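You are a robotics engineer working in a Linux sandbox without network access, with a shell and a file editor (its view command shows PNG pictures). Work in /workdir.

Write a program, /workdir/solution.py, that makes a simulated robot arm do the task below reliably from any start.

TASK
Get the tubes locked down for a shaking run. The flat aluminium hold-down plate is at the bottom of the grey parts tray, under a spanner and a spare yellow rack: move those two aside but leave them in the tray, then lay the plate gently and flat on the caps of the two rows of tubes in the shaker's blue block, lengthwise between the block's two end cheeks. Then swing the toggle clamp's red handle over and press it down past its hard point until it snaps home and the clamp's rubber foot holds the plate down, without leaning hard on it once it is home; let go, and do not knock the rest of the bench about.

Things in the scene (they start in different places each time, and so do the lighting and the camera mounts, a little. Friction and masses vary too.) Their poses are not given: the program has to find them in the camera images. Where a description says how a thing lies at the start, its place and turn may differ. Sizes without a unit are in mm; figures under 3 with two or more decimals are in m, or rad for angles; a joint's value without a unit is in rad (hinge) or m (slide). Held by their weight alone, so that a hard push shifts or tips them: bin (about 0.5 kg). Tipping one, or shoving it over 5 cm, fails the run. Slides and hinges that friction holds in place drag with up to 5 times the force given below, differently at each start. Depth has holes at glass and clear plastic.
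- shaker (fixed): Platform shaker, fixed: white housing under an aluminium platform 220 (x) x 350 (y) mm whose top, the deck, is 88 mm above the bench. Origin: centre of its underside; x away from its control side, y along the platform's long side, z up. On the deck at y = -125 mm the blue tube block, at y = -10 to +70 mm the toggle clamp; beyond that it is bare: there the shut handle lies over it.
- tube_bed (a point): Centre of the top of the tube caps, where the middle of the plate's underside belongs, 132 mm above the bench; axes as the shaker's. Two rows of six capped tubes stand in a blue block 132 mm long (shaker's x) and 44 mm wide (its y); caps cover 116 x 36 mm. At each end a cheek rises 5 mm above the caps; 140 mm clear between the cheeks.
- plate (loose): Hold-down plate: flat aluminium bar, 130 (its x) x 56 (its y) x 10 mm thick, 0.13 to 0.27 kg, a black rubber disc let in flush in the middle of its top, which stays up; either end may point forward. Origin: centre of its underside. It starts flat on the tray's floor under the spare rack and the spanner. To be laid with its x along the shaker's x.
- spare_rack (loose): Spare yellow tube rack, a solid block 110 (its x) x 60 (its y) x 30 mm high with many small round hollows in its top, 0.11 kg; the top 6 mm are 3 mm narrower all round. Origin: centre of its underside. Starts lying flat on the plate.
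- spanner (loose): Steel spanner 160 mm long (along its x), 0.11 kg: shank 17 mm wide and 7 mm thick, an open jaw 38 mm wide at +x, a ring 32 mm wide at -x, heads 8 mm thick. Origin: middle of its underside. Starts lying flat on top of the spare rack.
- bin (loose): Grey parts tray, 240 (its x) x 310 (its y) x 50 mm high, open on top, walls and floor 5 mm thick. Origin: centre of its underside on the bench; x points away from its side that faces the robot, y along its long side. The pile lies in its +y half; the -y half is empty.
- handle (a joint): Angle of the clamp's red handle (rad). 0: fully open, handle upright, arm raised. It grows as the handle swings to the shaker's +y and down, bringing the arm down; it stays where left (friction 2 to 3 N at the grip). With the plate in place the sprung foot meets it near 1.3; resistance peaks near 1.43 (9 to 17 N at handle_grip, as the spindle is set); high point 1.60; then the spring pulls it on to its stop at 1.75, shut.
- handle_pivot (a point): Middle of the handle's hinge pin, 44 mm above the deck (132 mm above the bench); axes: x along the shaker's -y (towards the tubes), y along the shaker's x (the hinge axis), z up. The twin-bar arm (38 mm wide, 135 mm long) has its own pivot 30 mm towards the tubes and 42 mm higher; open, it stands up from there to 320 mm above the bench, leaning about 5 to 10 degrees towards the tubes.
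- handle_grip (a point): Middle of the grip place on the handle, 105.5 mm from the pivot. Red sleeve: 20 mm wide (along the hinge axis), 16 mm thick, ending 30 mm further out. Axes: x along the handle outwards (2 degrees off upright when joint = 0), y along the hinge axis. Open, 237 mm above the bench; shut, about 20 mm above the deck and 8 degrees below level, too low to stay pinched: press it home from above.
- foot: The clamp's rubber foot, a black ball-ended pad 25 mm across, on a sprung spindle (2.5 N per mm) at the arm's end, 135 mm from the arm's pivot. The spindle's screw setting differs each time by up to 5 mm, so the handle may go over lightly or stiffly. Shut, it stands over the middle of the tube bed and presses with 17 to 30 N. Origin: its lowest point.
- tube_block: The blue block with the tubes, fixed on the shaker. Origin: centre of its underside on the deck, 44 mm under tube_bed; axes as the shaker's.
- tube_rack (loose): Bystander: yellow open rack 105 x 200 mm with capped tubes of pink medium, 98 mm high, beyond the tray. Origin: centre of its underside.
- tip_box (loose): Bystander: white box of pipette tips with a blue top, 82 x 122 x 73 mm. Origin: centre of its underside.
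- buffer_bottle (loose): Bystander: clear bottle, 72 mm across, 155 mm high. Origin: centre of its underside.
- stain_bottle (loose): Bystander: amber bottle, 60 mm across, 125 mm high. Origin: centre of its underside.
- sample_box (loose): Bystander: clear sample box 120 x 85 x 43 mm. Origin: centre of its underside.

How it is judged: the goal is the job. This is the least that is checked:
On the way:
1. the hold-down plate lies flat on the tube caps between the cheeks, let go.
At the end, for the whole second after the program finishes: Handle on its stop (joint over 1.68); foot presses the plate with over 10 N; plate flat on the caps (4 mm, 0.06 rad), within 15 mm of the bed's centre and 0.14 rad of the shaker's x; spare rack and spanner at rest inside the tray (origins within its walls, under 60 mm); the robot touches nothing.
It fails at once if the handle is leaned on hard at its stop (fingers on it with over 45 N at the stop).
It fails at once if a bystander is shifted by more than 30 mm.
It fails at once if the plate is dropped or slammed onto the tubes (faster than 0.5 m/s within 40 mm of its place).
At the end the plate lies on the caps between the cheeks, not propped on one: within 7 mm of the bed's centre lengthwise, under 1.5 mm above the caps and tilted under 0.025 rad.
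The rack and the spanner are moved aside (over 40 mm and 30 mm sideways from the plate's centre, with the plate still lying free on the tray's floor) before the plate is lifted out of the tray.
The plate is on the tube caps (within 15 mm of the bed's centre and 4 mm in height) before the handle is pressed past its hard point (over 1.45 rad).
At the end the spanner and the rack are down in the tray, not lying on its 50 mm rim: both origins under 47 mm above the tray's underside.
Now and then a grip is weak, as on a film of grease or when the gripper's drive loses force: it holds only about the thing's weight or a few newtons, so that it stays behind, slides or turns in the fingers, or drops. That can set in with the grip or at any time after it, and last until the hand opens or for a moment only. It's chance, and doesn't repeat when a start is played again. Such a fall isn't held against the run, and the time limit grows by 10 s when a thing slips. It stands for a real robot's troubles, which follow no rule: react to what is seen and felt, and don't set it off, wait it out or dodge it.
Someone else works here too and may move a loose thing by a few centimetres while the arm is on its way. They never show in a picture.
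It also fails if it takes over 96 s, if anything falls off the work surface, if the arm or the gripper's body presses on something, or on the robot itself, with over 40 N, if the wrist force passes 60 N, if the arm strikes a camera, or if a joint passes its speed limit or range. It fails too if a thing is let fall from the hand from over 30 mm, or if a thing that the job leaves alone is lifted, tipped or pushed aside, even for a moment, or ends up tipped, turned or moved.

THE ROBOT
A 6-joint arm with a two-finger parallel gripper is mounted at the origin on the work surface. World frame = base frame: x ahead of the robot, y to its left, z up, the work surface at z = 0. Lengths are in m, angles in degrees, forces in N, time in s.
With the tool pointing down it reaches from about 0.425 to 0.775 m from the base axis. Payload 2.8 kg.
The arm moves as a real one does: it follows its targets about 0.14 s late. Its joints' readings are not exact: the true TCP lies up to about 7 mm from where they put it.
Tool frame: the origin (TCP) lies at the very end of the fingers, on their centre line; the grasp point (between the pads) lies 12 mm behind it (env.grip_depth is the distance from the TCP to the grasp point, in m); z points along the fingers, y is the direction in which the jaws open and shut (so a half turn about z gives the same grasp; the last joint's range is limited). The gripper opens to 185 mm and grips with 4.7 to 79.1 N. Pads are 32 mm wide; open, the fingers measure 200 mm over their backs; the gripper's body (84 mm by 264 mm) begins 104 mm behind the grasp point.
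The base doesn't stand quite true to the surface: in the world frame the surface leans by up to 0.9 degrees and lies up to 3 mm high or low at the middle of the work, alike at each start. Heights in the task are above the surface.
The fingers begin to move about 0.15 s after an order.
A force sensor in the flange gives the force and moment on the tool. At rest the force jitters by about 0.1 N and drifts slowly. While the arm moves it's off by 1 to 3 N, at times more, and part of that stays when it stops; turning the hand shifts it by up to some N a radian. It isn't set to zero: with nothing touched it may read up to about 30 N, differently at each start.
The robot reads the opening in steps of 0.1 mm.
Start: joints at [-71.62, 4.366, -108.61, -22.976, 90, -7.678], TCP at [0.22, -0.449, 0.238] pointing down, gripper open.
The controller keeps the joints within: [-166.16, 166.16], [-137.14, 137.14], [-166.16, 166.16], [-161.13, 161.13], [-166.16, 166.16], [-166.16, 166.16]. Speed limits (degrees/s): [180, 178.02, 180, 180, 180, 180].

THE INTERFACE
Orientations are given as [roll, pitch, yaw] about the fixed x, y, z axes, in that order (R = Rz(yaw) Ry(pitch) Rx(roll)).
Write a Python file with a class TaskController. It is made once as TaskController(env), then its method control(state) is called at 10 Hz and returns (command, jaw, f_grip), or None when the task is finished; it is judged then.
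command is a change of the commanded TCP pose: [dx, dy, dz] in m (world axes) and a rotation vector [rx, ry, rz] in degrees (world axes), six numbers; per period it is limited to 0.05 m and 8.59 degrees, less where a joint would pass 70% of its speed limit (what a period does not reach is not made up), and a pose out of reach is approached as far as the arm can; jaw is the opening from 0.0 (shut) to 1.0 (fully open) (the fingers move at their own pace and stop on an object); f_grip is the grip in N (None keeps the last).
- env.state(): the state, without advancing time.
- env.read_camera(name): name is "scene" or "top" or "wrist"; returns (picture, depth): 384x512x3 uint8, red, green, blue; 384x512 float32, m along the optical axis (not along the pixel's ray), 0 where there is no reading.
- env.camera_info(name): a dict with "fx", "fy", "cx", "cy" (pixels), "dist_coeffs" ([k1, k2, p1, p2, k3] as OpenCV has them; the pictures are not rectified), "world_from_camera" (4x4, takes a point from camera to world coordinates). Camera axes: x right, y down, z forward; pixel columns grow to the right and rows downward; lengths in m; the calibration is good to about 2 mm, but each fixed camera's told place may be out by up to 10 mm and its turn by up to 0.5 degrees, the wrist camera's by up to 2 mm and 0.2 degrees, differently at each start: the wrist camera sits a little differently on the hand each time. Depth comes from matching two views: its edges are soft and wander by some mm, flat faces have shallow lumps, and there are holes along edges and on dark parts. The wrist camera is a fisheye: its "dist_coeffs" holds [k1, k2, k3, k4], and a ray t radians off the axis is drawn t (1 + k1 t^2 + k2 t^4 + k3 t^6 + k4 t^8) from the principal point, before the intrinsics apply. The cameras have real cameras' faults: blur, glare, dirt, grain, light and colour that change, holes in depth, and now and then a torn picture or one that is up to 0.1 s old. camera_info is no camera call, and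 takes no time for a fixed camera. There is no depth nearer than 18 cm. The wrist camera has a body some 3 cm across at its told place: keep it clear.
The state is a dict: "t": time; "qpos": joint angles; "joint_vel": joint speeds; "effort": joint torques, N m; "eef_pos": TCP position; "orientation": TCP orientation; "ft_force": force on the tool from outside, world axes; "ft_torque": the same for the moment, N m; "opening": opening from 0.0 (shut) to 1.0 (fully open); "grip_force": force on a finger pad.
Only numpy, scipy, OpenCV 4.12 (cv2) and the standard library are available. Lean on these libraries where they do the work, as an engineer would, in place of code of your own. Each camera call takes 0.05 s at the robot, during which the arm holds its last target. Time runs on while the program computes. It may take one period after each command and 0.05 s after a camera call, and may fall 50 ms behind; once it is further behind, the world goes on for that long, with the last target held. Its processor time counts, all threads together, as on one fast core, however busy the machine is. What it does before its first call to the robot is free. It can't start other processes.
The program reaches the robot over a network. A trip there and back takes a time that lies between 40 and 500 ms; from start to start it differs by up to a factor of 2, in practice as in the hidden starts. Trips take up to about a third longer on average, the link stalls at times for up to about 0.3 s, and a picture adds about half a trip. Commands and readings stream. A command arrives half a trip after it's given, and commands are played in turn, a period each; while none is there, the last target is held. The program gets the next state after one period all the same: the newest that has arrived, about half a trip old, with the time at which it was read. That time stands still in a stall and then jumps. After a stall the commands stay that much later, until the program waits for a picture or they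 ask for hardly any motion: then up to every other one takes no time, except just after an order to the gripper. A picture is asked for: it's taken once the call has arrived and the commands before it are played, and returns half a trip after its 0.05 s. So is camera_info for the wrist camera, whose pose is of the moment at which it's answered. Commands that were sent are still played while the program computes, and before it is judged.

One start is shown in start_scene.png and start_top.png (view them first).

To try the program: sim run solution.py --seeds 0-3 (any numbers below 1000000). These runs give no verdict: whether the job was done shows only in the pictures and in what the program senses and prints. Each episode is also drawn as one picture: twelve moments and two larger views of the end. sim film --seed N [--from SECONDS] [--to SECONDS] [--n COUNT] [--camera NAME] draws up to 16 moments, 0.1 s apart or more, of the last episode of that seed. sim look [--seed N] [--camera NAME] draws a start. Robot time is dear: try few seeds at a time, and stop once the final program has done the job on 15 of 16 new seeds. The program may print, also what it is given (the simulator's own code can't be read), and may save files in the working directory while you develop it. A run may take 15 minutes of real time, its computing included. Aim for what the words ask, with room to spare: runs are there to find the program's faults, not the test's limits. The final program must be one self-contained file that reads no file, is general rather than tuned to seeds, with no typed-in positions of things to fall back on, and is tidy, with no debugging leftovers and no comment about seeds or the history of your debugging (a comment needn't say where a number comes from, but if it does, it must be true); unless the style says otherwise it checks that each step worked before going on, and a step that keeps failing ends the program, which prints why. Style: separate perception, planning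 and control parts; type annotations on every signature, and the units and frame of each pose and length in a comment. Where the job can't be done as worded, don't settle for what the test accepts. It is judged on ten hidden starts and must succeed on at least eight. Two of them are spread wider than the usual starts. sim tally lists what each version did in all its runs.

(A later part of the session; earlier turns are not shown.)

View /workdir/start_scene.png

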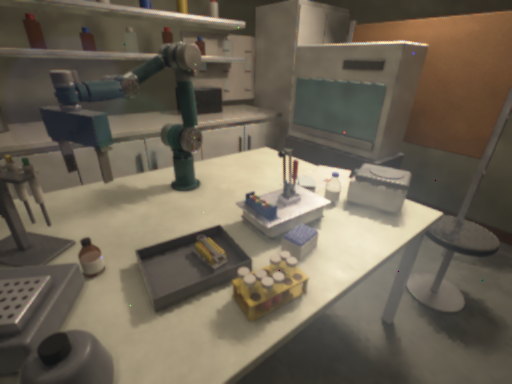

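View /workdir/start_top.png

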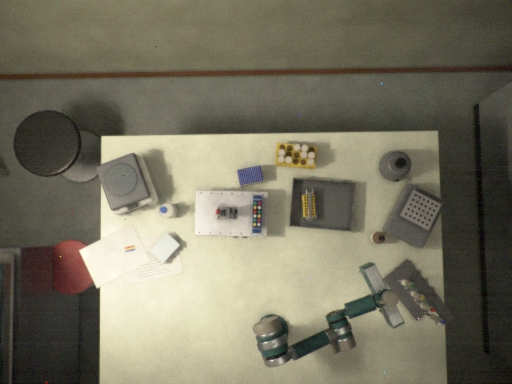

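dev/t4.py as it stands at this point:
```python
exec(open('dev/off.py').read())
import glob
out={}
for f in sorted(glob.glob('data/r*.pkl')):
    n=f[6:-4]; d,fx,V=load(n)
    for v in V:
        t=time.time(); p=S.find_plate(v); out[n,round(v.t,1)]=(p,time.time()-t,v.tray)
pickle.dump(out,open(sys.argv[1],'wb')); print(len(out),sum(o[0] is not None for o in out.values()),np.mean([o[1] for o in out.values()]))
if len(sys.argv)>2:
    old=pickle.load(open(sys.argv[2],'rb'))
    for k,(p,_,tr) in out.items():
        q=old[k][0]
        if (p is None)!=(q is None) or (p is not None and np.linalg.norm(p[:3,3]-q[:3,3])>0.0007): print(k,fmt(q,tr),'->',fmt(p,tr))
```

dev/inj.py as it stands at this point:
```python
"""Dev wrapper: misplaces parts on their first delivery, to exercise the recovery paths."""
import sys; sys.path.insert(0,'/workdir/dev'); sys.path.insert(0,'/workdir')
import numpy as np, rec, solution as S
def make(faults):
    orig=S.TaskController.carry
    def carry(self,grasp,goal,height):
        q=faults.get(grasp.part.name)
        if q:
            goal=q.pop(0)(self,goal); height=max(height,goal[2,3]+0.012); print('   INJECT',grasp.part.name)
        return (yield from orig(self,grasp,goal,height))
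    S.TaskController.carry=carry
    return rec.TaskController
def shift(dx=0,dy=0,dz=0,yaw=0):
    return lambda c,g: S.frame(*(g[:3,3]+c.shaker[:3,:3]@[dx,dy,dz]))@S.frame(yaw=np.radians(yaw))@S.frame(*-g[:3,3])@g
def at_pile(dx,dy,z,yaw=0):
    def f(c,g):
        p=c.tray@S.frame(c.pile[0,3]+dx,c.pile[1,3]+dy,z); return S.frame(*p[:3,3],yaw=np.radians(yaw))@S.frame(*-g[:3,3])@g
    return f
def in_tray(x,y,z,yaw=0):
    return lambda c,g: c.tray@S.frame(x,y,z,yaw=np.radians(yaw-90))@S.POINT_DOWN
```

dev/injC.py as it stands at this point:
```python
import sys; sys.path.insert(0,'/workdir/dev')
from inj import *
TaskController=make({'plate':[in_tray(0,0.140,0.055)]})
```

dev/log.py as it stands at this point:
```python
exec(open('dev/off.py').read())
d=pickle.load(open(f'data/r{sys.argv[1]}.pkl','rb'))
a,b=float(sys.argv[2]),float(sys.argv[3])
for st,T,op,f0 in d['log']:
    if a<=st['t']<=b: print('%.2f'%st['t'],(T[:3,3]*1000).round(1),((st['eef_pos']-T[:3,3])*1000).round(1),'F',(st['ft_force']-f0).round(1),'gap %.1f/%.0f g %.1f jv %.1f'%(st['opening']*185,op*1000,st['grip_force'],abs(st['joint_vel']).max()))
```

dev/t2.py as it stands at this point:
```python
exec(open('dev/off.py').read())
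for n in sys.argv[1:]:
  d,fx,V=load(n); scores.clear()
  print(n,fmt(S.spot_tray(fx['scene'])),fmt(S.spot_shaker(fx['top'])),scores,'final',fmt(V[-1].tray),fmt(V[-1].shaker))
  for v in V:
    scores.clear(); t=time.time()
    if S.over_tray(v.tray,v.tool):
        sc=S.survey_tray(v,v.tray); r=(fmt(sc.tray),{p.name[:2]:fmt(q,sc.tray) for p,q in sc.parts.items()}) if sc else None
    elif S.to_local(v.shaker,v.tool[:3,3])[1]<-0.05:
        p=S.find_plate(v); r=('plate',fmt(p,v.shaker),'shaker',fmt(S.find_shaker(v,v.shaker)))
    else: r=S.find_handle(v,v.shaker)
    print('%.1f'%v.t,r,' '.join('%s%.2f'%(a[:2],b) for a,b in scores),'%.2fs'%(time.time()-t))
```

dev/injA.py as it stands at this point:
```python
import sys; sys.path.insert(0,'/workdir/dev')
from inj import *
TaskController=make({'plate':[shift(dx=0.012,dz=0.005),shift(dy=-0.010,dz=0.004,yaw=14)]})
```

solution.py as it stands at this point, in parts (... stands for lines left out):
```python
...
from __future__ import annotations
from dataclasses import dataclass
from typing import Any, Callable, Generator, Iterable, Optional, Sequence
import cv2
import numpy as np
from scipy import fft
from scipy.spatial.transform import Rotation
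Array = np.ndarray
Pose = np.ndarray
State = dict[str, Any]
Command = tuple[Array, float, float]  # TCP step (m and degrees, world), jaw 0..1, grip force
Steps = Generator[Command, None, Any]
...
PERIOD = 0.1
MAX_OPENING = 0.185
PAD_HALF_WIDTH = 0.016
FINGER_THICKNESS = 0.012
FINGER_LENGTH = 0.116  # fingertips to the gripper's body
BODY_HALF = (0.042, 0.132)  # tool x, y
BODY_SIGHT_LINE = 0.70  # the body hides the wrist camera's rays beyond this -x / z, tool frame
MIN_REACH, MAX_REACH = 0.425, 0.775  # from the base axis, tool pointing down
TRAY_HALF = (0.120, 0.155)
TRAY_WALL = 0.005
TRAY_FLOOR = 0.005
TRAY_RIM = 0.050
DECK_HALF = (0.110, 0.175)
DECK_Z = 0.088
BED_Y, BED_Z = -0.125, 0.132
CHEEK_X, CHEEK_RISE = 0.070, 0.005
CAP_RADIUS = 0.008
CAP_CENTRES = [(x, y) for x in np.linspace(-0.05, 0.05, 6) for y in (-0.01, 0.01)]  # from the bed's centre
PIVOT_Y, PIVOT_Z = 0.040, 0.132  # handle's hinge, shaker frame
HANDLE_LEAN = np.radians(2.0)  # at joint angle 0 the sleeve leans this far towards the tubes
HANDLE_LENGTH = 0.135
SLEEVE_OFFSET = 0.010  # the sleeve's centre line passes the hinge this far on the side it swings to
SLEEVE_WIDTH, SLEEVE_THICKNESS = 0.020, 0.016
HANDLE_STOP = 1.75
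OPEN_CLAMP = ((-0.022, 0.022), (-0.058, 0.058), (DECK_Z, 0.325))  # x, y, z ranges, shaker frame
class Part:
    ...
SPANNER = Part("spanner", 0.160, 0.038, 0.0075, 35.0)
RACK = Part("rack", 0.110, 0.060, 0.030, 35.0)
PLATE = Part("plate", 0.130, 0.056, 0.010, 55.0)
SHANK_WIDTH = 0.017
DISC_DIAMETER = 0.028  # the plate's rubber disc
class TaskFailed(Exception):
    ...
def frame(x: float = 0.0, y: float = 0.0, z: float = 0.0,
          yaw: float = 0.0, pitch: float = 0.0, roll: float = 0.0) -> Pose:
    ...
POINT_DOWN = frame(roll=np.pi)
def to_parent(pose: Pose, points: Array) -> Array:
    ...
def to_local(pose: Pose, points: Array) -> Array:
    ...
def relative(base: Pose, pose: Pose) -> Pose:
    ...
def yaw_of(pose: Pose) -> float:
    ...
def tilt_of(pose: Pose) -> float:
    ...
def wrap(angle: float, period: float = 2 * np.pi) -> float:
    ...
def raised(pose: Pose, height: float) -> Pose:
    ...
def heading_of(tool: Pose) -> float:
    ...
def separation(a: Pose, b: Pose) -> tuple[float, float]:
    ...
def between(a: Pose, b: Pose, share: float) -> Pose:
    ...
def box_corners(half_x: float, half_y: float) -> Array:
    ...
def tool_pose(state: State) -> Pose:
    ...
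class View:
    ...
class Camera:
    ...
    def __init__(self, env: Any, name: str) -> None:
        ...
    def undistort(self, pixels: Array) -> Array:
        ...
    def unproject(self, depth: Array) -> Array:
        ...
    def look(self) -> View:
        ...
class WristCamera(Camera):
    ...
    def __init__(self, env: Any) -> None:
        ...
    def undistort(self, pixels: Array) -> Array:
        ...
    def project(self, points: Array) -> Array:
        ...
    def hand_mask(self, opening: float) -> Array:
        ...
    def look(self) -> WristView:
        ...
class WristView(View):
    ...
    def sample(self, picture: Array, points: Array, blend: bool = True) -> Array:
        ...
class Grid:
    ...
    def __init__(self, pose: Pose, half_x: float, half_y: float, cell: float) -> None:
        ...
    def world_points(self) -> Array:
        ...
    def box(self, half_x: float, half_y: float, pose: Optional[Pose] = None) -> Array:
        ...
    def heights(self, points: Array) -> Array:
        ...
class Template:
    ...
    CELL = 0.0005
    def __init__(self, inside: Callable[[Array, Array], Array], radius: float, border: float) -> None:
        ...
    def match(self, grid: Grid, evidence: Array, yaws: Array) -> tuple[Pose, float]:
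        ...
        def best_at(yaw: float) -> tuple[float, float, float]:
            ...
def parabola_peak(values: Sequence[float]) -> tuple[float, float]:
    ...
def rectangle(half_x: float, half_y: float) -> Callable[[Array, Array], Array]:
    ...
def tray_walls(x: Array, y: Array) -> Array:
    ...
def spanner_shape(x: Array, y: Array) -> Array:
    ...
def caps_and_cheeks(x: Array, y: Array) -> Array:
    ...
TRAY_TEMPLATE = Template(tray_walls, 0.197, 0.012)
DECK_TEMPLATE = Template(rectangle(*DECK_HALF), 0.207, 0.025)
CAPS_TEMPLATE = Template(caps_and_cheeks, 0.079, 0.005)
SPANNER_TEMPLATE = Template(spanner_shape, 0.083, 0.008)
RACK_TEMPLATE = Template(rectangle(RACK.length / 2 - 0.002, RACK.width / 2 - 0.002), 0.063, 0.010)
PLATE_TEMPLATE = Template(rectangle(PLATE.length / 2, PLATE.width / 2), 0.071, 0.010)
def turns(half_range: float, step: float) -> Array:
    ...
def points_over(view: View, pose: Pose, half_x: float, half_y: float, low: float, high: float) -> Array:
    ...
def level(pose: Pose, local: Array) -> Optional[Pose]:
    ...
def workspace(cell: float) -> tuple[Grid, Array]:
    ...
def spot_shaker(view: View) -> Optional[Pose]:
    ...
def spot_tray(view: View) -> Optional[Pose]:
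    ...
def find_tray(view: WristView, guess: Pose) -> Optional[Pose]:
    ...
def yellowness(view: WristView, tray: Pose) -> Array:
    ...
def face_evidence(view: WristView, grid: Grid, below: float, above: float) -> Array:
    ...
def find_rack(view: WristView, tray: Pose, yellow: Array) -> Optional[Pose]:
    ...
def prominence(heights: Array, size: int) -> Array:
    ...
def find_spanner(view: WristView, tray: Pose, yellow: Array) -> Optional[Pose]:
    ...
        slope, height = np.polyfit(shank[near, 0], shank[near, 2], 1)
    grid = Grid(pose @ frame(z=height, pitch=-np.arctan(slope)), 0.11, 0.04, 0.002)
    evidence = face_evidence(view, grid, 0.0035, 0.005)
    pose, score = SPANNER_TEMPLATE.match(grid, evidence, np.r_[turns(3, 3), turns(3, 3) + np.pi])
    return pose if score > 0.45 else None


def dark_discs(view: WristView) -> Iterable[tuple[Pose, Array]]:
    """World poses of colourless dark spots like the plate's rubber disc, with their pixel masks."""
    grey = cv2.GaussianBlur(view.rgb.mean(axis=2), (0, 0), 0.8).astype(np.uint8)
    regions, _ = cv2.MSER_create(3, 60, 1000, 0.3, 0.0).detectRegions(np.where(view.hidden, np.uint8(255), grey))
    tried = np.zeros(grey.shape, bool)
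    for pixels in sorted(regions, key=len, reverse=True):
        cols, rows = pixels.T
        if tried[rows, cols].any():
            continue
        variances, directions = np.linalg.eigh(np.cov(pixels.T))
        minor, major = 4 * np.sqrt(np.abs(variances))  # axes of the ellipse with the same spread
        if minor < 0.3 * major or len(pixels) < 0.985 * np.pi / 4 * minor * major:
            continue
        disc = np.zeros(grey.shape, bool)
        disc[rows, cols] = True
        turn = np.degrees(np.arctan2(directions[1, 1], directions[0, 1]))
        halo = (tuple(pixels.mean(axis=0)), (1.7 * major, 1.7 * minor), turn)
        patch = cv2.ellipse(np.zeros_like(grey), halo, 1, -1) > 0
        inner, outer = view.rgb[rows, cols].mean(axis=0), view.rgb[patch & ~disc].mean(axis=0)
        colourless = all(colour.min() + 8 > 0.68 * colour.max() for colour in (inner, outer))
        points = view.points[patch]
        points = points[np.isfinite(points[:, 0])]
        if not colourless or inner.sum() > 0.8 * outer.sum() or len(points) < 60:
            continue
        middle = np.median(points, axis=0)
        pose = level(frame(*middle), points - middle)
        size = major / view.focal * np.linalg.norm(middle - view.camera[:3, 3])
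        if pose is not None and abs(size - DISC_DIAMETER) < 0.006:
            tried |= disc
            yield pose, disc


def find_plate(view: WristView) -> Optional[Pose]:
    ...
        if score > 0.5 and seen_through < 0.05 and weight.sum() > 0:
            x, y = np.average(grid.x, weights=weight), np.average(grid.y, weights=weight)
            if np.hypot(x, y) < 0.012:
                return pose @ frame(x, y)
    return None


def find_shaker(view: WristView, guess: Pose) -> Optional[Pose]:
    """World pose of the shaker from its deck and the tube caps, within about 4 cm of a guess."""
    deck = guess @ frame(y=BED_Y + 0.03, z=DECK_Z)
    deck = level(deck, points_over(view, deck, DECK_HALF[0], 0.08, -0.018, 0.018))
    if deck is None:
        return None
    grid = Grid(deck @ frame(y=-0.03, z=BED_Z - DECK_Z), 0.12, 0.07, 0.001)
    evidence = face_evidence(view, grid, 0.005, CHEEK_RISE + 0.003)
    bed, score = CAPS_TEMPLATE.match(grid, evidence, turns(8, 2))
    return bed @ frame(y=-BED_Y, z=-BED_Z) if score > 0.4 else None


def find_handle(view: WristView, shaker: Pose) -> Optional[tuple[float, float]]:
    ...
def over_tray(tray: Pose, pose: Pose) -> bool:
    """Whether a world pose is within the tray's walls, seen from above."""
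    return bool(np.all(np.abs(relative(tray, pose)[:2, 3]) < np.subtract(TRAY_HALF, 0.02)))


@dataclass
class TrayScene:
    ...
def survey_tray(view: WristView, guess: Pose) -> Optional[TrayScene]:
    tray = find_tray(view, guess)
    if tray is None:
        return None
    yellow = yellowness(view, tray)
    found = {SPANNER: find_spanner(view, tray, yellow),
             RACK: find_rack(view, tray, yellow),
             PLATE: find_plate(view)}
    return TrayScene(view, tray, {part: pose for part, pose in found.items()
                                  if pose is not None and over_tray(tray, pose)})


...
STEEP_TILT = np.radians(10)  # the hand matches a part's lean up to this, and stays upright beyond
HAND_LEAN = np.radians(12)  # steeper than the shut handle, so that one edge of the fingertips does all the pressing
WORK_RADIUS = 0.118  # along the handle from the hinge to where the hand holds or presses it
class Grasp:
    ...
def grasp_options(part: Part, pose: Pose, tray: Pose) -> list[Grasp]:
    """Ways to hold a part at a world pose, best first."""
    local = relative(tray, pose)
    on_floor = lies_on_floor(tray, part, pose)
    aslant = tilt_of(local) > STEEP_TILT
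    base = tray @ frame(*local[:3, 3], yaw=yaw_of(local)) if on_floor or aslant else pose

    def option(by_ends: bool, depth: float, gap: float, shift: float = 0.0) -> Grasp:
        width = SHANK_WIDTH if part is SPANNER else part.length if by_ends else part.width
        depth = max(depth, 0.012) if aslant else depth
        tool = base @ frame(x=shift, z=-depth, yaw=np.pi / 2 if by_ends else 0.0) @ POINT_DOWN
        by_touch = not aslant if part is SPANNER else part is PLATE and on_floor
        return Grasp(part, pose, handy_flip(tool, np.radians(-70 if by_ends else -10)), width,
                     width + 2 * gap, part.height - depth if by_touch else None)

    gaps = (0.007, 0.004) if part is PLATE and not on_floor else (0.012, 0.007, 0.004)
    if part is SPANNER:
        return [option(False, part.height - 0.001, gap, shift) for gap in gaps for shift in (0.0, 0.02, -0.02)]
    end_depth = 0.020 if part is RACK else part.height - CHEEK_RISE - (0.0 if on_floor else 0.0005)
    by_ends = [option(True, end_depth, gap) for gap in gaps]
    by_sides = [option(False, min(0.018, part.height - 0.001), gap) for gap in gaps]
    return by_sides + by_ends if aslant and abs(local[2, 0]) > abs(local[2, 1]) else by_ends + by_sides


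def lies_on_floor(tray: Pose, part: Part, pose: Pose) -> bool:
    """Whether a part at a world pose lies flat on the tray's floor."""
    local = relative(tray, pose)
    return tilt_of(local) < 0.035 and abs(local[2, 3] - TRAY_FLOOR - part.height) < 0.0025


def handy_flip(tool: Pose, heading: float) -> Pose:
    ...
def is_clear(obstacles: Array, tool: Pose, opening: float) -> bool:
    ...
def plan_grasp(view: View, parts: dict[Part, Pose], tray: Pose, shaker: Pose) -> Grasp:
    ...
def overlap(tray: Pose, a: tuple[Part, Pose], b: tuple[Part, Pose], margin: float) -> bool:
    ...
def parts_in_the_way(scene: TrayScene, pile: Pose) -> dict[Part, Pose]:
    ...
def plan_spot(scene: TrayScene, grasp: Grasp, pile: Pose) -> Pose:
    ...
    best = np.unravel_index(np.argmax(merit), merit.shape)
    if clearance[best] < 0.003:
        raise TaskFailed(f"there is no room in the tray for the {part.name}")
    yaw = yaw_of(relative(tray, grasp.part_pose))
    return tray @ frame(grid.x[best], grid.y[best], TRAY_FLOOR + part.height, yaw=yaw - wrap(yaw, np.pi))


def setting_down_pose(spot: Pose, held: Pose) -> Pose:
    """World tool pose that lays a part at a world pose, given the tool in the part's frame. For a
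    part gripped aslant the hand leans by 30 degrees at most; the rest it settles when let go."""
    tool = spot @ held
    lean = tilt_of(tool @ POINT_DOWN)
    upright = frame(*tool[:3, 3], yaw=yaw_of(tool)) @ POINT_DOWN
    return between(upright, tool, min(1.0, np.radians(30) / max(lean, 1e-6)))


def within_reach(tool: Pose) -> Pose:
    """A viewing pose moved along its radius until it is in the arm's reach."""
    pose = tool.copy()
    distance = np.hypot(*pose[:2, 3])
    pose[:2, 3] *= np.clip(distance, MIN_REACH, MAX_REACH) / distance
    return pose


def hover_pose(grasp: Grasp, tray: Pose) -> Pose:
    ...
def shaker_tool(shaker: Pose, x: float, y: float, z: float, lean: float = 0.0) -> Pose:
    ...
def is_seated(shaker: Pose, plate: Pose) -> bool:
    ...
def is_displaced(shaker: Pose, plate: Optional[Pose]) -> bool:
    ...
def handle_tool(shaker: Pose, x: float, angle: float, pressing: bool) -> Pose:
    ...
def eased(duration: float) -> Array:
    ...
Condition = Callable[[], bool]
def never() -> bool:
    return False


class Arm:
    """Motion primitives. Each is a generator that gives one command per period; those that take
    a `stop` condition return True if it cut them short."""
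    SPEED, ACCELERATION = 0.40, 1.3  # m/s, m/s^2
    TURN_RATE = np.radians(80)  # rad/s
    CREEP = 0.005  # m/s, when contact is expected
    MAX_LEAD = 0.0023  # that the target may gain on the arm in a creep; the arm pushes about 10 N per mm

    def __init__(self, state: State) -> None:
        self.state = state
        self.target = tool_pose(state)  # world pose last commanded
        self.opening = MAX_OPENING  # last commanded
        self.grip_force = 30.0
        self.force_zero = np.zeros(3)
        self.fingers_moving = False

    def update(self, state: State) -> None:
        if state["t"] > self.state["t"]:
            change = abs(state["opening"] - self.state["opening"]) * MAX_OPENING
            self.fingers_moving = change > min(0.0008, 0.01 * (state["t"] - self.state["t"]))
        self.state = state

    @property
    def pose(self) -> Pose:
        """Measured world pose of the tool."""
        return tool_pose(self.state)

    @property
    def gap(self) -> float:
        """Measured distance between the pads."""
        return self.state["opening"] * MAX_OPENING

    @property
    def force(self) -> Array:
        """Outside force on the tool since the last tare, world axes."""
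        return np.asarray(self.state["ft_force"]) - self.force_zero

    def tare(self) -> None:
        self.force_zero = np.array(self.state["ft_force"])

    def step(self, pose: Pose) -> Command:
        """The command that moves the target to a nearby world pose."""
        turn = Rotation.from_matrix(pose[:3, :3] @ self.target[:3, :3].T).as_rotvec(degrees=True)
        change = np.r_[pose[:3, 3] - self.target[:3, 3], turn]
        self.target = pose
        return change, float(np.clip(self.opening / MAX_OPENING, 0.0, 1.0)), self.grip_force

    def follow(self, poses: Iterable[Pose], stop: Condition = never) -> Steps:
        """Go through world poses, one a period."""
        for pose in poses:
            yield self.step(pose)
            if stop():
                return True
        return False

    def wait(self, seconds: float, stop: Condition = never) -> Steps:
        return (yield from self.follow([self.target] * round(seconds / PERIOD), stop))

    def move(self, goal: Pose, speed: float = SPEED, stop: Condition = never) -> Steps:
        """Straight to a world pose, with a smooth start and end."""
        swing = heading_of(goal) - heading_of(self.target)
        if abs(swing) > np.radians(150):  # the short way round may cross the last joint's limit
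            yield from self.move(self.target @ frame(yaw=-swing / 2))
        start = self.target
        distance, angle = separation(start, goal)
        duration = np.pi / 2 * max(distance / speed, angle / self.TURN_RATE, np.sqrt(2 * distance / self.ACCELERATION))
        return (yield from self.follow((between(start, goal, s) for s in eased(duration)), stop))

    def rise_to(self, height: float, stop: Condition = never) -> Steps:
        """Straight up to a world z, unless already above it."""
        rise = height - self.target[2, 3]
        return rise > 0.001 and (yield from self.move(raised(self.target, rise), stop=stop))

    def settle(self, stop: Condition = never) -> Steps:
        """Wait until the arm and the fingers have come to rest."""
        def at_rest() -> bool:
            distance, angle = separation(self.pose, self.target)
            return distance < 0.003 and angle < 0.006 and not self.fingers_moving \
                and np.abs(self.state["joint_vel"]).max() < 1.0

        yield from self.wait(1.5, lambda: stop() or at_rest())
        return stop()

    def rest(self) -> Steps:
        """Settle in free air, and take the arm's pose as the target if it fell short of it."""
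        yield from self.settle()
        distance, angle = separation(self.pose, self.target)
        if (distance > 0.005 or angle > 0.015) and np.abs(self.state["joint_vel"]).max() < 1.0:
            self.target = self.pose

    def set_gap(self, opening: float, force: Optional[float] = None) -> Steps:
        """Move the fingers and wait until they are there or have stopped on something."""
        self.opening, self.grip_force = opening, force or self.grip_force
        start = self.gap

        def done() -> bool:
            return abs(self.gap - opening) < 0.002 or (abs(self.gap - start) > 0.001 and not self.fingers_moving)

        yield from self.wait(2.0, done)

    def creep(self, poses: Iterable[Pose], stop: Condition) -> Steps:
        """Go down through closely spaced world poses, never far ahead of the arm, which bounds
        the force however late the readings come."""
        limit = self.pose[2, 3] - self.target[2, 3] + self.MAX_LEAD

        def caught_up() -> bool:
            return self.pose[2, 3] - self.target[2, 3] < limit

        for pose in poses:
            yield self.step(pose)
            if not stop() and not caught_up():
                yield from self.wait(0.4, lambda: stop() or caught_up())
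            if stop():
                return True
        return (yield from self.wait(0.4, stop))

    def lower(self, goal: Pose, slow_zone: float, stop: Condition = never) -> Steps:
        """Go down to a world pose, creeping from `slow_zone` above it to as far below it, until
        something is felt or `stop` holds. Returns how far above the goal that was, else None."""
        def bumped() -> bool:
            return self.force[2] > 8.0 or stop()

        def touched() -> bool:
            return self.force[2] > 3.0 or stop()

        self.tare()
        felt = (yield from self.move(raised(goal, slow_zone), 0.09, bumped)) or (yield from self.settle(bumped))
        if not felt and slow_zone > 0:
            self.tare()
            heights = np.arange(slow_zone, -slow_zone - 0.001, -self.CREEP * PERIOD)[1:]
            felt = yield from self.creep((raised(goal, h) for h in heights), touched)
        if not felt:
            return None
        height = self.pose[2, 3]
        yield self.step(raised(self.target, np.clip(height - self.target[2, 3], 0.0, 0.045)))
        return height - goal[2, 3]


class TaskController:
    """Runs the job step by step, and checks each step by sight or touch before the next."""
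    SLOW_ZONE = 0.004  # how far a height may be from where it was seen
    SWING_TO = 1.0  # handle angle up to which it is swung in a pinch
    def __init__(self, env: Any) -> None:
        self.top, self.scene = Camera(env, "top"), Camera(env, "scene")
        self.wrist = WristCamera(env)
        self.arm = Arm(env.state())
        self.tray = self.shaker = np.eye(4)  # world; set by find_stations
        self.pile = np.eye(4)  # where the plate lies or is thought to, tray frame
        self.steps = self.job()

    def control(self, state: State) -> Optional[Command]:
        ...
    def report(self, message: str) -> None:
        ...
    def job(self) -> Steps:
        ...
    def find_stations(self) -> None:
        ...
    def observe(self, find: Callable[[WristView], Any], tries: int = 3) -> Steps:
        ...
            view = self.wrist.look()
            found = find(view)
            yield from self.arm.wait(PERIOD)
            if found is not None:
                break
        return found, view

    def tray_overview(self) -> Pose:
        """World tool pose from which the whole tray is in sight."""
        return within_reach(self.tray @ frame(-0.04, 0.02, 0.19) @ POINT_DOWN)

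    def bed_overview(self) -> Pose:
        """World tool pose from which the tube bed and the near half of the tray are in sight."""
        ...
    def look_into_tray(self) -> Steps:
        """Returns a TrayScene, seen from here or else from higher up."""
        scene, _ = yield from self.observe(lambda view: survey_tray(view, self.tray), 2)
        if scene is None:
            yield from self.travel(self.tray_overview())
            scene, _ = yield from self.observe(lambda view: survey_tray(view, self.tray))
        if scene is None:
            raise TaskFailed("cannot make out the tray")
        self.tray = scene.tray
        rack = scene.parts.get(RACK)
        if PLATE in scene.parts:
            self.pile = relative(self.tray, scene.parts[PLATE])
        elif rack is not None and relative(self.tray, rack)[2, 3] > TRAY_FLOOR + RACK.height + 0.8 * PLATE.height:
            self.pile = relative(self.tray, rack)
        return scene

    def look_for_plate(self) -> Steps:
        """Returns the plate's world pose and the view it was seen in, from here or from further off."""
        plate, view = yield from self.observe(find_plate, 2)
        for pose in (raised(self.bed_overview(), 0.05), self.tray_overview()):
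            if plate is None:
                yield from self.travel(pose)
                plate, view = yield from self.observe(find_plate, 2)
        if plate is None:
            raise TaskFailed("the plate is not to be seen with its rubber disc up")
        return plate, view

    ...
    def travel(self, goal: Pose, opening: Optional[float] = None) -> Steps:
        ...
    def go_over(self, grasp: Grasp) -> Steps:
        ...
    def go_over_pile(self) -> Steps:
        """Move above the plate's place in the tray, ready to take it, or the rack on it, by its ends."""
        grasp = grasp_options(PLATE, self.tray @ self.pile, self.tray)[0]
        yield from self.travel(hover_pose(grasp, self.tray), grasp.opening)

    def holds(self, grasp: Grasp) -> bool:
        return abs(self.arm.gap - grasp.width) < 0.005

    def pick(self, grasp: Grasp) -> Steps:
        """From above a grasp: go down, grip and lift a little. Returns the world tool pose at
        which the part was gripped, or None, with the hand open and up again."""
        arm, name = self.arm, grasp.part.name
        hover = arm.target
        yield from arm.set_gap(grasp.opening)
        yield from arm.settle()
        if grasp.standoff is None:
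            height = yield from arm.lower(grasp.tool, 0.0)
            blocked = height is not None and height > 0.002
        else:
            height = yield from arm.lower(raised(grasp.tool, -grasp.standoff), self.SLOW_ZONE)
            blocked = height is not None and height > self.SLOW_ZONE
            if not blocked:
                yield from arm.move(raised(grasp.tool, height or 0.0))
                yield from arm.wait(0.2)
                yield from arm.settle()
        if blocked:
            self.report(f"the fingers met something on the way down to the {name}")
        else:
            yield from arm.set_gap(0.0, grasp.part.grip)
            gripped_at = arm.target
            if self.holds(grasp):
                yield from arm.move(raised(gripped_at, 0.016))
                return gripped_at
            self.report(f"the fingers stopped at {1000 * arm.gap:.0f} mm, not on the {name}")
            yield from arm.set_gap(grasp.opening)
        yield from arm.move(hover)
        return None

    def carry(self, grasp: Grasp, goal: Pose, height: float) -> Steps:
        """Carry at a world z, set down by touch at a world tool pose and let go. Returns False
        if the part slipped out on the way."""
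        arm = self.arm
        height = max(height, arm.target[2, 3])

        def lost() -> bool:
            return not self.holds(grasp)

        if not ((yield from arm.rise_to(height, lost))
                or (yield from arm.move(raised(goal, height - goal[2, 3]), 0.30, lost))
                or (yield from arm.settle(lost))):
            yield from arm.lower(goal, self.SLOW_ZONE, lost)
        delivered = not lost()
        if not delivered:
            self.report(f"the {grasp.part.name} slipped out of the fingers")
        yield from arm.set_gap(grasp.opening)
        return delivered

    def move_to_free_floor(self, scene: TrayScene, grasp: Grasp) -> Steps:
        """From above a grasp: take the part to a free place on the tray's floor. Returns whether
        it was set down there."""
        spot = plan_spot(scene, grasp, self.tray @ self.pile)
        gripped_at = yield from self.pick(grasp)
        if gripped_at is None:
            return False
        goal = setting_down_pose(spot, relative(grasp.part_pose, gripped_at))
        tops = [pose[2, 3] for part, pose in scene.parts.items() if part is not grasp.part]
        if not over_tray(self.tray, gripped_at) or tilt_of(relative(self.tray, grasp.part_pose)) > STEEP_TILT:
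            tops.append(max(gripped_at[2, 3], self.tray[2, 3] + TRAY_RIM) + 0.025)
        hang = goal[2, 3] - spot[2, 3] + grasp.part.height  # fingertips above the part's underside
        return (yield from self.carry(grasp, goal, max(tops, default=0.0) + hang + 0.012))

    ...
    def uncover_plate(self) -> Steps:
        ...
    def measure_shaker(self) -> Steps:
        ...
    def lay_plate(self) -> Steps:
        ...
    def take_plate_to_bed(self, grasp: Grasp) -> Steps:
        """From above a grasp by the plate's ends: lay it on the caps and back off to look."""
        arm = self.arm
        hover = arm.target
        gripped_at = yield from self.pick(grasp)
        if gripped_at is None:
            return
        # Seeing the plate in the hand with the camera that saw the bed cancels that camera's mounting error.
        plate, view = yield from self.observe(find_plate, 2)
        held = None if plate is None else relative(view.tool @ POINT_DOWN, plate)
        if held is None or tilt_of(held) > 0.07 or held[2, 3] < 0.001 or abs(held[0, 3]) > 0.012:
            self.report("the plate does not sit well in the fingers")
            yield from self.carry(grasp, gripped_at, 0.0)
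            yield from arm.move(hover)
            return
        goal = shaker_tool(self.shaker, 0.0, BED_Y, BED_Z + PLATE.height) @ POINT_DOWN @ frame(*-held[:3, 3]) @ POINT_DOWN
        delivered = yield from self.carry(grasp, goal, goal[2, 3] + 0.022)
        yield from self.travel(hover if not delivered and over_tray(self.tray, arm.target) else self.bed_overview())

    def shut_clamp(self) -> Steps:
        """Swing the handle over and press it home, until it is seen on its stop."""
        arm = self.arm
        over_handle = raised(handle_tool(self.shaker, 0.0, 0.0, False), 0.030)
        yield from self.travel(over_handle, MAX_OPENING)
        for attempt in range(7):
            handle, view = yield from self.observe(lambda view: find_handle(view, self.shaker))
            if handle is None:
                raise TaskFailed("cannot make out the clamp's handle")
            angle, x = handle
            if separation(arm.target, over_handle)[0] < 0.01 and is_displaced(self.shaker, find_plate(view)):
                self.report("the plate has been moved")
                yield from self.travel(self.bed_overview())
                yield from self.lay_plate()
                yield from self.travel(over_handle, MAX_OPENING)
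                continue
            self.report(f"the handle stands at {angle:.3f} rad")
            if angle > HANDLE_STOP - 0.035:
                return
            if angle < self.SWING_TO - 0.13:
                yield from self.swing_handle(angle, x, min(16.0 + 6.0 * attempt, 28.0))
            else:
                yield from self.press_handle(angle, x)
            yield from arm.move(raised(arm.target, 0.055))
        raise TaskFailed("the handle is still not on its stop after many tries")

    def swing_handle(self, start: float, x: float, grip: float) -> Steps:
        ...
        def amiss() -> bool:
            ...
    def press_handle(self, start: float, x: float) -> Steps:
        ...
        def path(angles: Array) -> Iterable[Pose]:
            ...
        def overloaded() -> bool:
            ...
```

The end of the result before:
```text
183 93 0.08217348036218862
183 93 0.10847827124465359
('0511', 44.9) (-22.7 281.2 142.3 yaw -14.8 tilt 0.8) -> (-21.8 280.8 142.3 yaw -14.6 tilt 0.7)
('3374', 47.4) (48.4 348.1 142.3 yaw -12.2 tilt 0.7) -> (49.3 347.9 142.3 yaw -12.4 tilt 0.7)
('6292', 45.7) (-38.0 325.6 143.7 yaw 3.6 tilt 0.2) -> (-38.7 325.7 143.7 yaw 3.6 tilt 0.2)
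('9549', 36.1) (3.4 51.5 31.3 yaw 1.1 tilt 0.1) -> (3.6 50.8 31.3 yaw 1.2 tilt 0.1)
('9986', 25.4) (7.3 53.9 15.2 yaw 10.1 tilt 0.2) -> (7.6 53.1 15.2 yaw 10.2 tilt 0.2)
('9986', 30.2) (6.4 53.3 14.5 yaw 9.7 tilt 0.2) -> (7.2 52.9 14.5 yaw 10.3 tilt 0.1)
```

```bash
cd /workdir; cat > dev/t5.py <<'E'
exec(open('dev/off.py').read())
d,fx,V=load('lean'); v=V[-1]
grey = cv2.GaussianBlur(v.rgb.mean(axis=2), (0, 0), 0.8).astype(np.uint8)
print(grey[158:186:2,198:222])
for p in cv2.MSER_create(3, 40, 1000, 0.3, 0.0).detectRegions(grey)[0]:
    c=p.mean(0)
    if abs(c[0]-208)<6 and abs(c[1]-172)<8:
        mi,ma=4*np.sqrt(np.linalg.eigvalsh(np.cov(p.T))); print(c,len(p),mi,ma,len(p)/(np.pi/4*mi*ma))
for p,dsc in S.dark_discs(v): print(fmt(p,v.tray))
print(S.find_plate(v),scores)
P=S.to_local(v.tray,v.points[165:180:3,198:220]); print((P[2]*1000).round(1))
E
python3 dev/t5.py
```

```text
[[ 95  64  51  50  50  48  43  34  25  20  19  20  22  29  36  38  37  35  31  29  30  33  34  35]
 [ 98  65  50  48  48  42  32  23  20  19  19  19  19  20  27  33  35  33  31  29  30  32  34  35]
 [ 98  64  48  47  45  36  24  19  18  19  18  18  18  18  21  28  32  31  29  28  30  32  33  34]
 [ 99  66  49  46  42  33  22  19  19  18  18  17  17  18  20  26  30  30  29  27  29  32  33  34]
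 [100  67  49  46  43  33  22  18  18  17  17  17  17  17  21  27  30  30  28  27  29  32  33  33]
 [ 99  68  50  47  45  39  27  19  18  17  17  17  17  19  26  31  32  31  29  27  28  31  33  34]
 [ 99  72  52  47  46  44  38  28  21  17  17  18  21  27  32  34  34  33  31  28  28  31  33  33]
 [100  76  54  47  47  46  44  42  38  34  33  33  35  36  37  37  36  35  31  28  28  31  33  34]
 [ 99  78  55  47  47  47  46  45  44  43  43  42  41  41  41  40  38  37  33  28  27  30  32  33]
 [ 96  80  57  48  48  48  48  47  46  46  45  45  44  44  43  41  40  38  33  28  27  30  32  33]
 [ 94  82  58  48  48  48  48  48  47  47  46  46  45  44  43  42  41  38  34  28  26  29  31  32]
 [ 92  83  59  47  47  48  48  48  48  47  47  47  46  45  44  43  41  39  35  28  26  28  30  32]
 [ 89  83  59  47  47  48  48  48  47  47  46  46  46  45  45  44  42  39  34  27  25  28  30  31]
 [ 85  81  59  46  46  47  47  47  47  47  47  46  46  45  45  44  42  40  35  28  25  27  30  31]]
[208.1633 164.2755] 98 8.956641683687938 14.049142373656665 0.9916106451087617
[208.1604 164.1792] 106 9.301284136746288 14.658632658978528 0.9898733014460652
(200.5 237.9 61.6 yaw -7.6 tilt 0.9)
(3.5 128.6 34.5 yaw -7.5 tilt 64.3)
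(239.3 259.4 61.9 yaw -7.6 tilt 1.3)
None [('PLAT', 0.46), ('PLAT', 0.48), ('PLAT', 0.38), ('PLAT', 0.38)]
[[ -5.9 142.3  59.5]
 [ -5.9 140.3  59.8]
 [ -6.4 139.4  56.5]
 [ -6.9 138.5  52.9]
 [ -7.4 137.4  50.1]
 [ -7.7 135.9  48.3]
 [ -7.9 134.3  47. ]
 [ -8.5 133.5  42.9]
 [ -8.8 132.1  40.5]
 [ -9.2 130.9  37.7]
 [ -9.9 130.   33.2]
 [-10.2 128.4  31.6]
 [-10.7 127.3  27.8]
 [-11.2 126.1  24.3]
 [-11.6 124.7  21.5]
 [-12.  123.2  19. ]
 [-12.3 121.6  17. ]
 [-13.  120.5  12.4]
 [-13.4 119.    9.5]
 [-13.9 117.6   6.2]
 [-13.9 115.5   6.4]
 [-14.1 113.6   5.1]]
```

```bash
cd /workdir; python3 - <<'E'
exec(open('dev/ed.py').read())
block("def dark_discs","def find_shaker",'''def oval_blobs(grey: Array) -> list[tuple[Array, tuple]]:
    """Pixels (n, 2) and cv2 ellipse of each oval blob in a uint8 picture, the most regular first."""
    blobs = []
    for pixels in cv2.MSER_create(3, 60, 1000, 0.3, 0.0).detectRegions(grey)[0]:
        variances, directions = np.linalg.eigh(np.cov(pixels.T))
        minor, major = 4 * np.sqrt(np.abs(variances))  # axes of the ellipse with the same spread
        fill = len(pixels) / (np.pi / 4 * minor * major + 1e-6)
        if minor > 0.3 * major and fill > 0.98:
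            turn = np.degrees(np.arctan2(directions[1, 1], directions[0, 1]))
            blobs.append((fill, pixels, (tuple(pixels.mean(axis=0)), (major, minor), turn)))
    return [blob[1:] for blob in sorted(blobs, key=lambda blob: -blob[0])]


def dark_discs(view: WristView) -> Iterable[tuple[Pose, Array]]:
    """World poses of colourless dark spots like the plate's rubber disc, with their pixel masks."""
    grey = cv2.GaussianBlur(view.rgb.mean(axis=2), (0, 0), 0.8).astype(np.uint8)
    tried = np.zeros(grey.shape, bool)
    for pixels, (centre, (major, minor), turn) in oval_blobs(np.where(view.hidden, np.uint8(255), grey)):
        cols, rows = pixels.T
        if tried[rows, cols].any():
            continue
        disc = np.zeros(grey.shape, bool)
        disc[rows, cols] = True
        patch = cv2.ellipse(np.zeros_like(grey), (centre, (1.7 * major, 1.7 * minor), turn), 1, -1) > 0
        inner, outer = view.rgb[rows, cols].mean(axis=0), view.rgb[patch & ~disc].mean(axis=0)
        colourless = all(colour.min() + 8 > 0.68 * colour.max() for colour in (inner, outer))
        points = view.points[patch]
        points = points[np.isfinite(points[:, 0])]
        if not colourless or inner.sum() > 0.8 * outer.sum() or len(points) < 60:
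            continue
        middle = np.median(points, axis=0)
        pose = level(frame(*middle), points - middle)
        size = major / view.focal * np.linalg.norm(middle - view.camera[:3, 3])
        if pose is not None and abs(size - DISC_DIAMETER) < 0.006:
            tried |= disc
            yield pose, disc


def find_plate(view: WristView, plausible: Callable[[Pose], bool]) -> Optional[Pose]:
    """World pose of the plate's top face, flat or leaning, found by its rubber disc in a place
    that `plausible` accepts."""
    core = (PLATE.length / 2 - 0.006, PLATE.width / 2 - 0.004)
    best, best_score = None, 0.42
    for pose, disc in dark_discs(view):
        if not plausible(pose):
            continue
        for yaws in (turns(90, 6), turns(3, 3)):
            grid = Grid(pose, 0.095, 0.095, 0.002)
            evidence = face_evidence(view, grid, 0.004, 0.004)
            pose, score = PLATE_TEMPLATE.match(grid, evidence, yaws)
            levelled = level(pose, points_over(view, pose, *core, -0.008, 0.008))
            pose = pose if levelled is None else levelled
        seen_through = np.mean(evidence[grid.box(*core, pose)] < 0)
        grid = Grid(pose, 0.035, 0.035, 0.001)
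        weight = np.nan_to_num(view.sample(disc.astype(np.float32), grid.world_points()))
        if score > best_score and seen_through < 0.05 and weight.sum() > 0:
            x, y = np.average(grid.x, weights=weight), np.average(grid.y, weights=weight)
            if np.hypot(x, y) < 0.012:
                best, best_score = pose @ frame(x, y), score
    return best


def near_route(tray: Pose, shaker: Pose) -> Callable[[Pose], bool]:
    """A test of whether a world pose is in the tray, by the tubes or between, where the plate can end up."""
    corners = np.r_[to_parent(tray, box_corners(*TRAY_HALF)),
                    to_parent(shaker @ frame(y=BED_Y), box_corners(DECK_HALF[0], 0.08))]
    hull = cv2.convexHull(corners[:, :2].astype(np.float32))
    return lambda pose: cv2.pointPolygonTest(hull, (pose[0, 3], pose[1, 3]), True) > -0.015


''')
rep("PLATE: find_plate(view)}","PLATE: find_plate(view, lambda pose: over_tray(tray, pose))}")
rep("    def tray_overview(self)",'''    def see_plate(self, view: WristView) -> Optional[Pose]:
        """The plate's world pose, if the view shows it."""
        return find_plate(view, near_route(self.tray, self.shaker))

    def tray_overview(self)''')
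s=s.replace("self.observe(find_plate, 2)","self.observe(self.see_plate, 2)")
rep("is_displaced(self.shaker, find_plate(view))","is_displaced(self.shaker, self.see_plate(view))")
rep("np.subtract(TRAY_HALF, 0.02)))\n\n\n@dataclass","np.subtract(TRAY_HALF, 0.01)))\n\n\n@dataclass")

# touch calibration
rep('''    def lower(self, goal: Pose, slow_zone: float, stop: Condition = never) -> Steps:
        """Go down to a world pose, creeping from `slow_zone` above it to as far below it, until
        something is felt or `stop` holds. Returns how far above the goal that was, else None."""''',
'''    def lower(self, goal: Pose, slow_zone: float, stop: Condition = never) -> Steps:
        """Go down to a world pose until something is felt or `stop` holds, and return how far above
        the goal that was, else None. With a `slow_zone`, creep from that far above it to well below."""''')
rep("-slow_zone - 0.001, -self.CREEP","-slow_zone - 0.005, -self.CREEP")
rep("    SLOW_ZONE = 0.004  # how far a height may be from where it was seen\n",
"    SIGHT_ZONE = 0.006  # how far a surface's height may be from where it is seen\n    SLOW_ZONE = 0.003  # the same, once the camera's error is known from a touch\n")
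rep("        self.steps = self.job()","        self.height_error: Optional[float] = None  # felt minus seen height\n        self.steps = self.job()")
block("    def pick(self","    def carry(self",'''    def reach_down(self, grasp: Grasp) -> Steps:
        """Lower the open fingers to a grasp's depth. Returns False if they cannot get there."""
        arm = self.arm
        tool = raised(grasp.tool, self.height_error or 0.0)
        if grasp.standoff is None:
            height = yield from arm.lower(tool, 0.0)
            return height is None or height < 0.002
        zone = self.SIGHT_ZONE if self.height_error is None else self.SLOW_ZONE
        height = yield from arm.lower(raised(tool, -grasp.standoff), zone)
        if height is None:  # only the spanner may lie with nothing under the fingers
            height = 0.0 if grasp.part is SPANNER else np.inf
        elif self.height_error is None and abs(height) < zone:
            self.height_error = height
        if height > zone + 0.0015:
            return False
        yield from arm.move(raised(tool, height))
        yield from arm.wait(0.2)
        yield from arm.settle()
        return True

    def pick(self, grasp: Grasp) -> Steps:
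        """From above a grasp: go down, grip and lift a little. Returns the world tool pose at
        which the part was gripped, or None, with the hand open and up again."""
        arm, name = self.arm, grasp.part.name
        hover = arm.target
        yield from arm.set_gap(grasp.opening)
        yield from arm.settle()
        if (yield from self.reach_down(grasp)):
            yield from arm.set_gap(0.0, grasp.part.grip)
            gripped_at = arm.target
            if self.holds(grasp):
                yield from arm.move(raised(gripped_at, 0.016))
                return gripped_at
            self.report(f"the fingers stopped at {1000 * arm.gap:.0f} mm, not on the {name}")
            yield from arm.set_gap(grasp.opening)
        else:
            self.report(f"the way down to the {name} did not feel as it looked")
        yield from arm.move(hover)
        return None

''')
rep("held[2, 3] < 0.001 or","held[2, 3] + (self.height_error or 0.0) < 0.002 \\\n                or")
save()
E
sed -i 's/p=S.find_plate(v)/p=S.find_plate(v,S.near_route(v.tray,v.shaker))/' dev/t4.py dev/t2.py;  python3 dev/t4.py /tmp/b.pkl /tmp/a.pkl
cat > dev/t5.py <<'E'
exec(open('dev/off.py').read())
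d,fx,V=load('lean')
for v in V[-6:]:
  scores.clear(); p=S.find_plate(v,S.near_route(v.tray,v.shaker)); print(fmt(p,v.tray),scores)
  if p is not None:
    g=S.plan_grasp(v,{S.PLATE:p},v.tray,v.shaker); print(fmt(g.tool@S.POINT_DOWN,v.tray),g.opening)
E
python3 dev/t5.py
```

```text
183 105 0.13687131834811853
('0511', 44.9) (-22.7 281.2 142.3 yaw -14.8 tilt 0.8) -> (-22.0 280.8 142.4 yaw -14.5 tilt 0.7)
('0511', 52.1) None -> (-22.8 281.2 142.2 yaw -15.7 tilt 0.7)
('1690', 54.5) None -> (-68.5 392.1 143.0 yaw 1.7 tilt 0.2)
('3374', 47.4) (48.4 348.1 142.3 yaw -12.2 tilt 0.7) -> (49.3 347.9 142.3 yaw -12.4 tilt 0.7)
('3374', 54.6) None -> (48.6 348.1 141.8 yaw -11.4 tilt 0.7)
('4406', 50.5) None -> (-43.6 278.3 141.8 yaw -4.8 tilt 0.1)
('6360', 55.8) None -> (-41.7 422.6 143.3 yaw 8.0 tilt 0.3)
('7465', 53.7) None -> (78.0 228.8 141.5 yaw -14.7 tilt 0.6)
('7486', 55.6) None -> (23.3 280.6 142.1 yaw -2.0 tilt 0.7)
('7945', 54.4) None -> (-119.0 258.3 142.7 yaw -4.1 tilt 0.1)
('8897', 51.8) None -> (3.2 128.6 34.5 yaw -0.2 tilt 64.8)
('9295', 51.2) None -> (32.5 245.1 141.9 yaw 7.1 tilt 0.4)
('9549', 54.0) None -> (-6.1 307.1 142.6 yaw 10.9 tilt 0.3)
('lean', 51.8) None -> (3.2 128.6 34.5 yaw -0.2 tilt 64.8)
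None []
None []
None []
None []
None []
(3.2 128.6 34.5 yaw -0.2 tilt 64.8) [('PLAT', 0.46), ('PLAT', 0.47)]
(3.2 128.6 22.5 yaw -0.2 tilt 0.0) 0.07
```

```bash
cd /workdir; python3 - <<'E'
exec(open('dev/ed.py').read())
rep("tool = base @ frame(x=shift, z=-depth, yaw=np.pi / 2 if by_ends else 0.0) @ POINT_DOWN","tool = base @ frame(z=-depth, yaw=np.pi / 2 if by_ends else 0.0) @ frame(x=shift) @ POINT_DOWN")
block("    by_ends = [option(True, end_depth, gap)","def lies_on_floor",'''    shifts = (0.0, 0.008, -0.008) if aslant else (0.0,)
    by_ends = [option(True, end_depth, gap, shift) for gap in gaps for shift in shifts]
    by_sides = [option(False, min(0.018, part.height - 0.001), gap, shift) for gap in gaps for shift in shifts]
    if aslant:  # only the pair of faces that stands nearer to upright can be gripped
        return by_sides if abs(local[2, 0]) > abs(local[2, 1]) else by_ends
    return by_ends + by_sides


''')
block("def setting_down_pose","def within_reach",'''def setting_down_pose(part: Part, spot: Pose, held: Pose) -> Pose:
    """World tool pose that lays a part at a world pose, given the tool in the part's frame. For a
    part gripped aslant the hand leans by 30 degrees at most; the rest it settles when let go."""
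    tool = spot @ held
    upright = frame(*tool[:3, 3], yaw=yaw_of(tool)) @ POINT_DOWN
    tool = between(upright, tool, min(1.0, np.radians(30) / max(tilt_of(tool @ POINT_DOWN), 1e-6)))
    underside = to_local(held, box_corners(part.length / 2, part.width / 2) - [0, 0, part.height])
    lowest = to_parent(relative(spot, tool), np.r_[underside, box_corners(PAD_HALF_WIDTH, 0.0)])[:, 2].min()
    return raised(tool, -part.height - lowest)


''')
rep("setting_down_pose(spot, relative","setting_down_pose(grasp.part, spot, relative")
rep("""        hang = goal[2, 3] - spot[2, 3] + grasp.part.height  # fingertips above the part's underside""","""        hang = goal[2, 3] - spot[2, 3] + grasp.part.height  # fingertips above the part's lowest point""")
rep("""        return within_reach(self.tray @ frame(-0.04, 0.02, 0.19) @ POINT_DOWN)""","""        return within_reach(self.tray @ frame(-0.04, 0.02, 0.19) @ POINT_DOWN)""")
rep("""        for pose in (raised(self.bed_overview(), 0.05), self.tray_overview()):
            if plate is None:
                yield from self.travel(pose)""","""        from_tray = within_reach(self.tray @ frame(z=0.13, yaw=-np.pi / 2) @ POINT_DOWN)
        over_wall = within_reach(self.tray @ frame(y=TRAY_HALF[1] - 0.04, z=0.18, yaw=-np.pi / 2) @ POINT_DOWN)
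        for pose in (over_wall, raised(self.bed_overview(), 0.05), from_tray, self.tray_overview()):
            if plate is None:
                yield from self.travel(pose, MAX_OPENING)""")
rep("""        from_tray = within_reach(self.tray @ frame(z=0.13, yaw=-np.pi / 2) @ POINT_DOWN)
""","")
rep("from_tray, self.tray_overview()","self.tray_overview()")
save()
E
cat > dev/injE.py <<'E'
import sys; sys.path.insert(0,'/workdir/dev')
from inj import *
TaskController=make({'plate':[in_tray(0,0.215,0.005,12)]})
E
sim run dev/injA.py --seeds 13; sim run dev/injC.py --seeds 9;  sim run dev/injE.py --seeds 5
```

```text
seed 13: ran (74.57 s, 0.9 s of it while the program computed)
  peaks (forces smoothed over 0.04 s; joint_speed as a share of its limit): {'wrist_N': 29.06, 'joint_speed': 0.56}
  printed:
    record 6292
    [  4.4 s] moving the spanner aside
    [ 17.8 s] moving the rack aside
    [ 26.8 s] the plate lies free
    [ 32.1 s] taking the plate to the tubes
       INJECT plate
    [ 46.6 s] taking the plate to the tubes
    [ 49.3 s] the fingers stopped at 1 mm, not on the plate
    [ 53.2 s] taking the plate to the tubes
    [ 55.7 s] the fingers stopped at 1 mm, not on the plate
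    [ 58.4 s] taking the plate to the tubes
    [ 61.1 s] the fingers stopped at 1 mm, not on the plate
    [ 73.0 s] giving up: the plate is not to be seen with its rubber disc up
seed 13 drawn, picture: /workdir/pics/film_25_13.png
1 run
seed 9: ran (93.48 s, 0.88 s of it while the program computed)
  peaks (forces smoothed over 0.04 s; joint_speed as a share of its limit): {'wrist_N': 14.36, 'joint_speed': 0.48}
  printed:
    record 8897
    [  4.5 s] moving the spanner aside
    [ 17.1 s] moving the rack aside
    [ 26.4 s] the plate lies free
    [ 31.7 s] taking the plate to the tubes
       INJECT plate
    [ 49.9 s] laying the plate out in the tray for a better grip
    [ 61.3 s] taking the plate to the tubes
    [ 74.7 s] the plate lies on the caps
    [ 77.0 s] the handle stands at 0.057 rad
    [ 83.5 s] the handle stands at 0.994 rad
    [ 91.9 s] the handle stands at 1.744 rad
    [ 91.9 s] done: the handle is on its stop
seed 9 drawn, picture: /workdir/pics/film_26_9.png
1 run
seed 5: ran (76.89 s, 0.68 s of it while the program computed)
  peaks (forces smoothed over 0.04 s; joint_speed as a share of its limit): {'wrist_N': 38.88, 'joint_speed': 0.58}
  printed:
    record 1690
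    [  4.9 s] moving the spanner aside
    [ 17.5 s] moving the rack aside
    [ 27.8 s] the plate lies free
    [ 33.5 s] taking the plate to the tubes
       INJECT plate
    [ 51.7 s] taking the plate to the tubes
    [ 56.3 s] the plate does not sit well in the fingers
    [ 56.5 s] the plate slipped out of the fingers
    [ 59.3 s] taking the plate to the tubes
    [ 62.8 s] the fingers stopped at 1 mm, not on the plate
    [ 75.3 s] giving up: the plate is not to be seen with its rubber disc up
seed 5 drawn, picture: /workdir/pics/film_27_5.png
1 run
```

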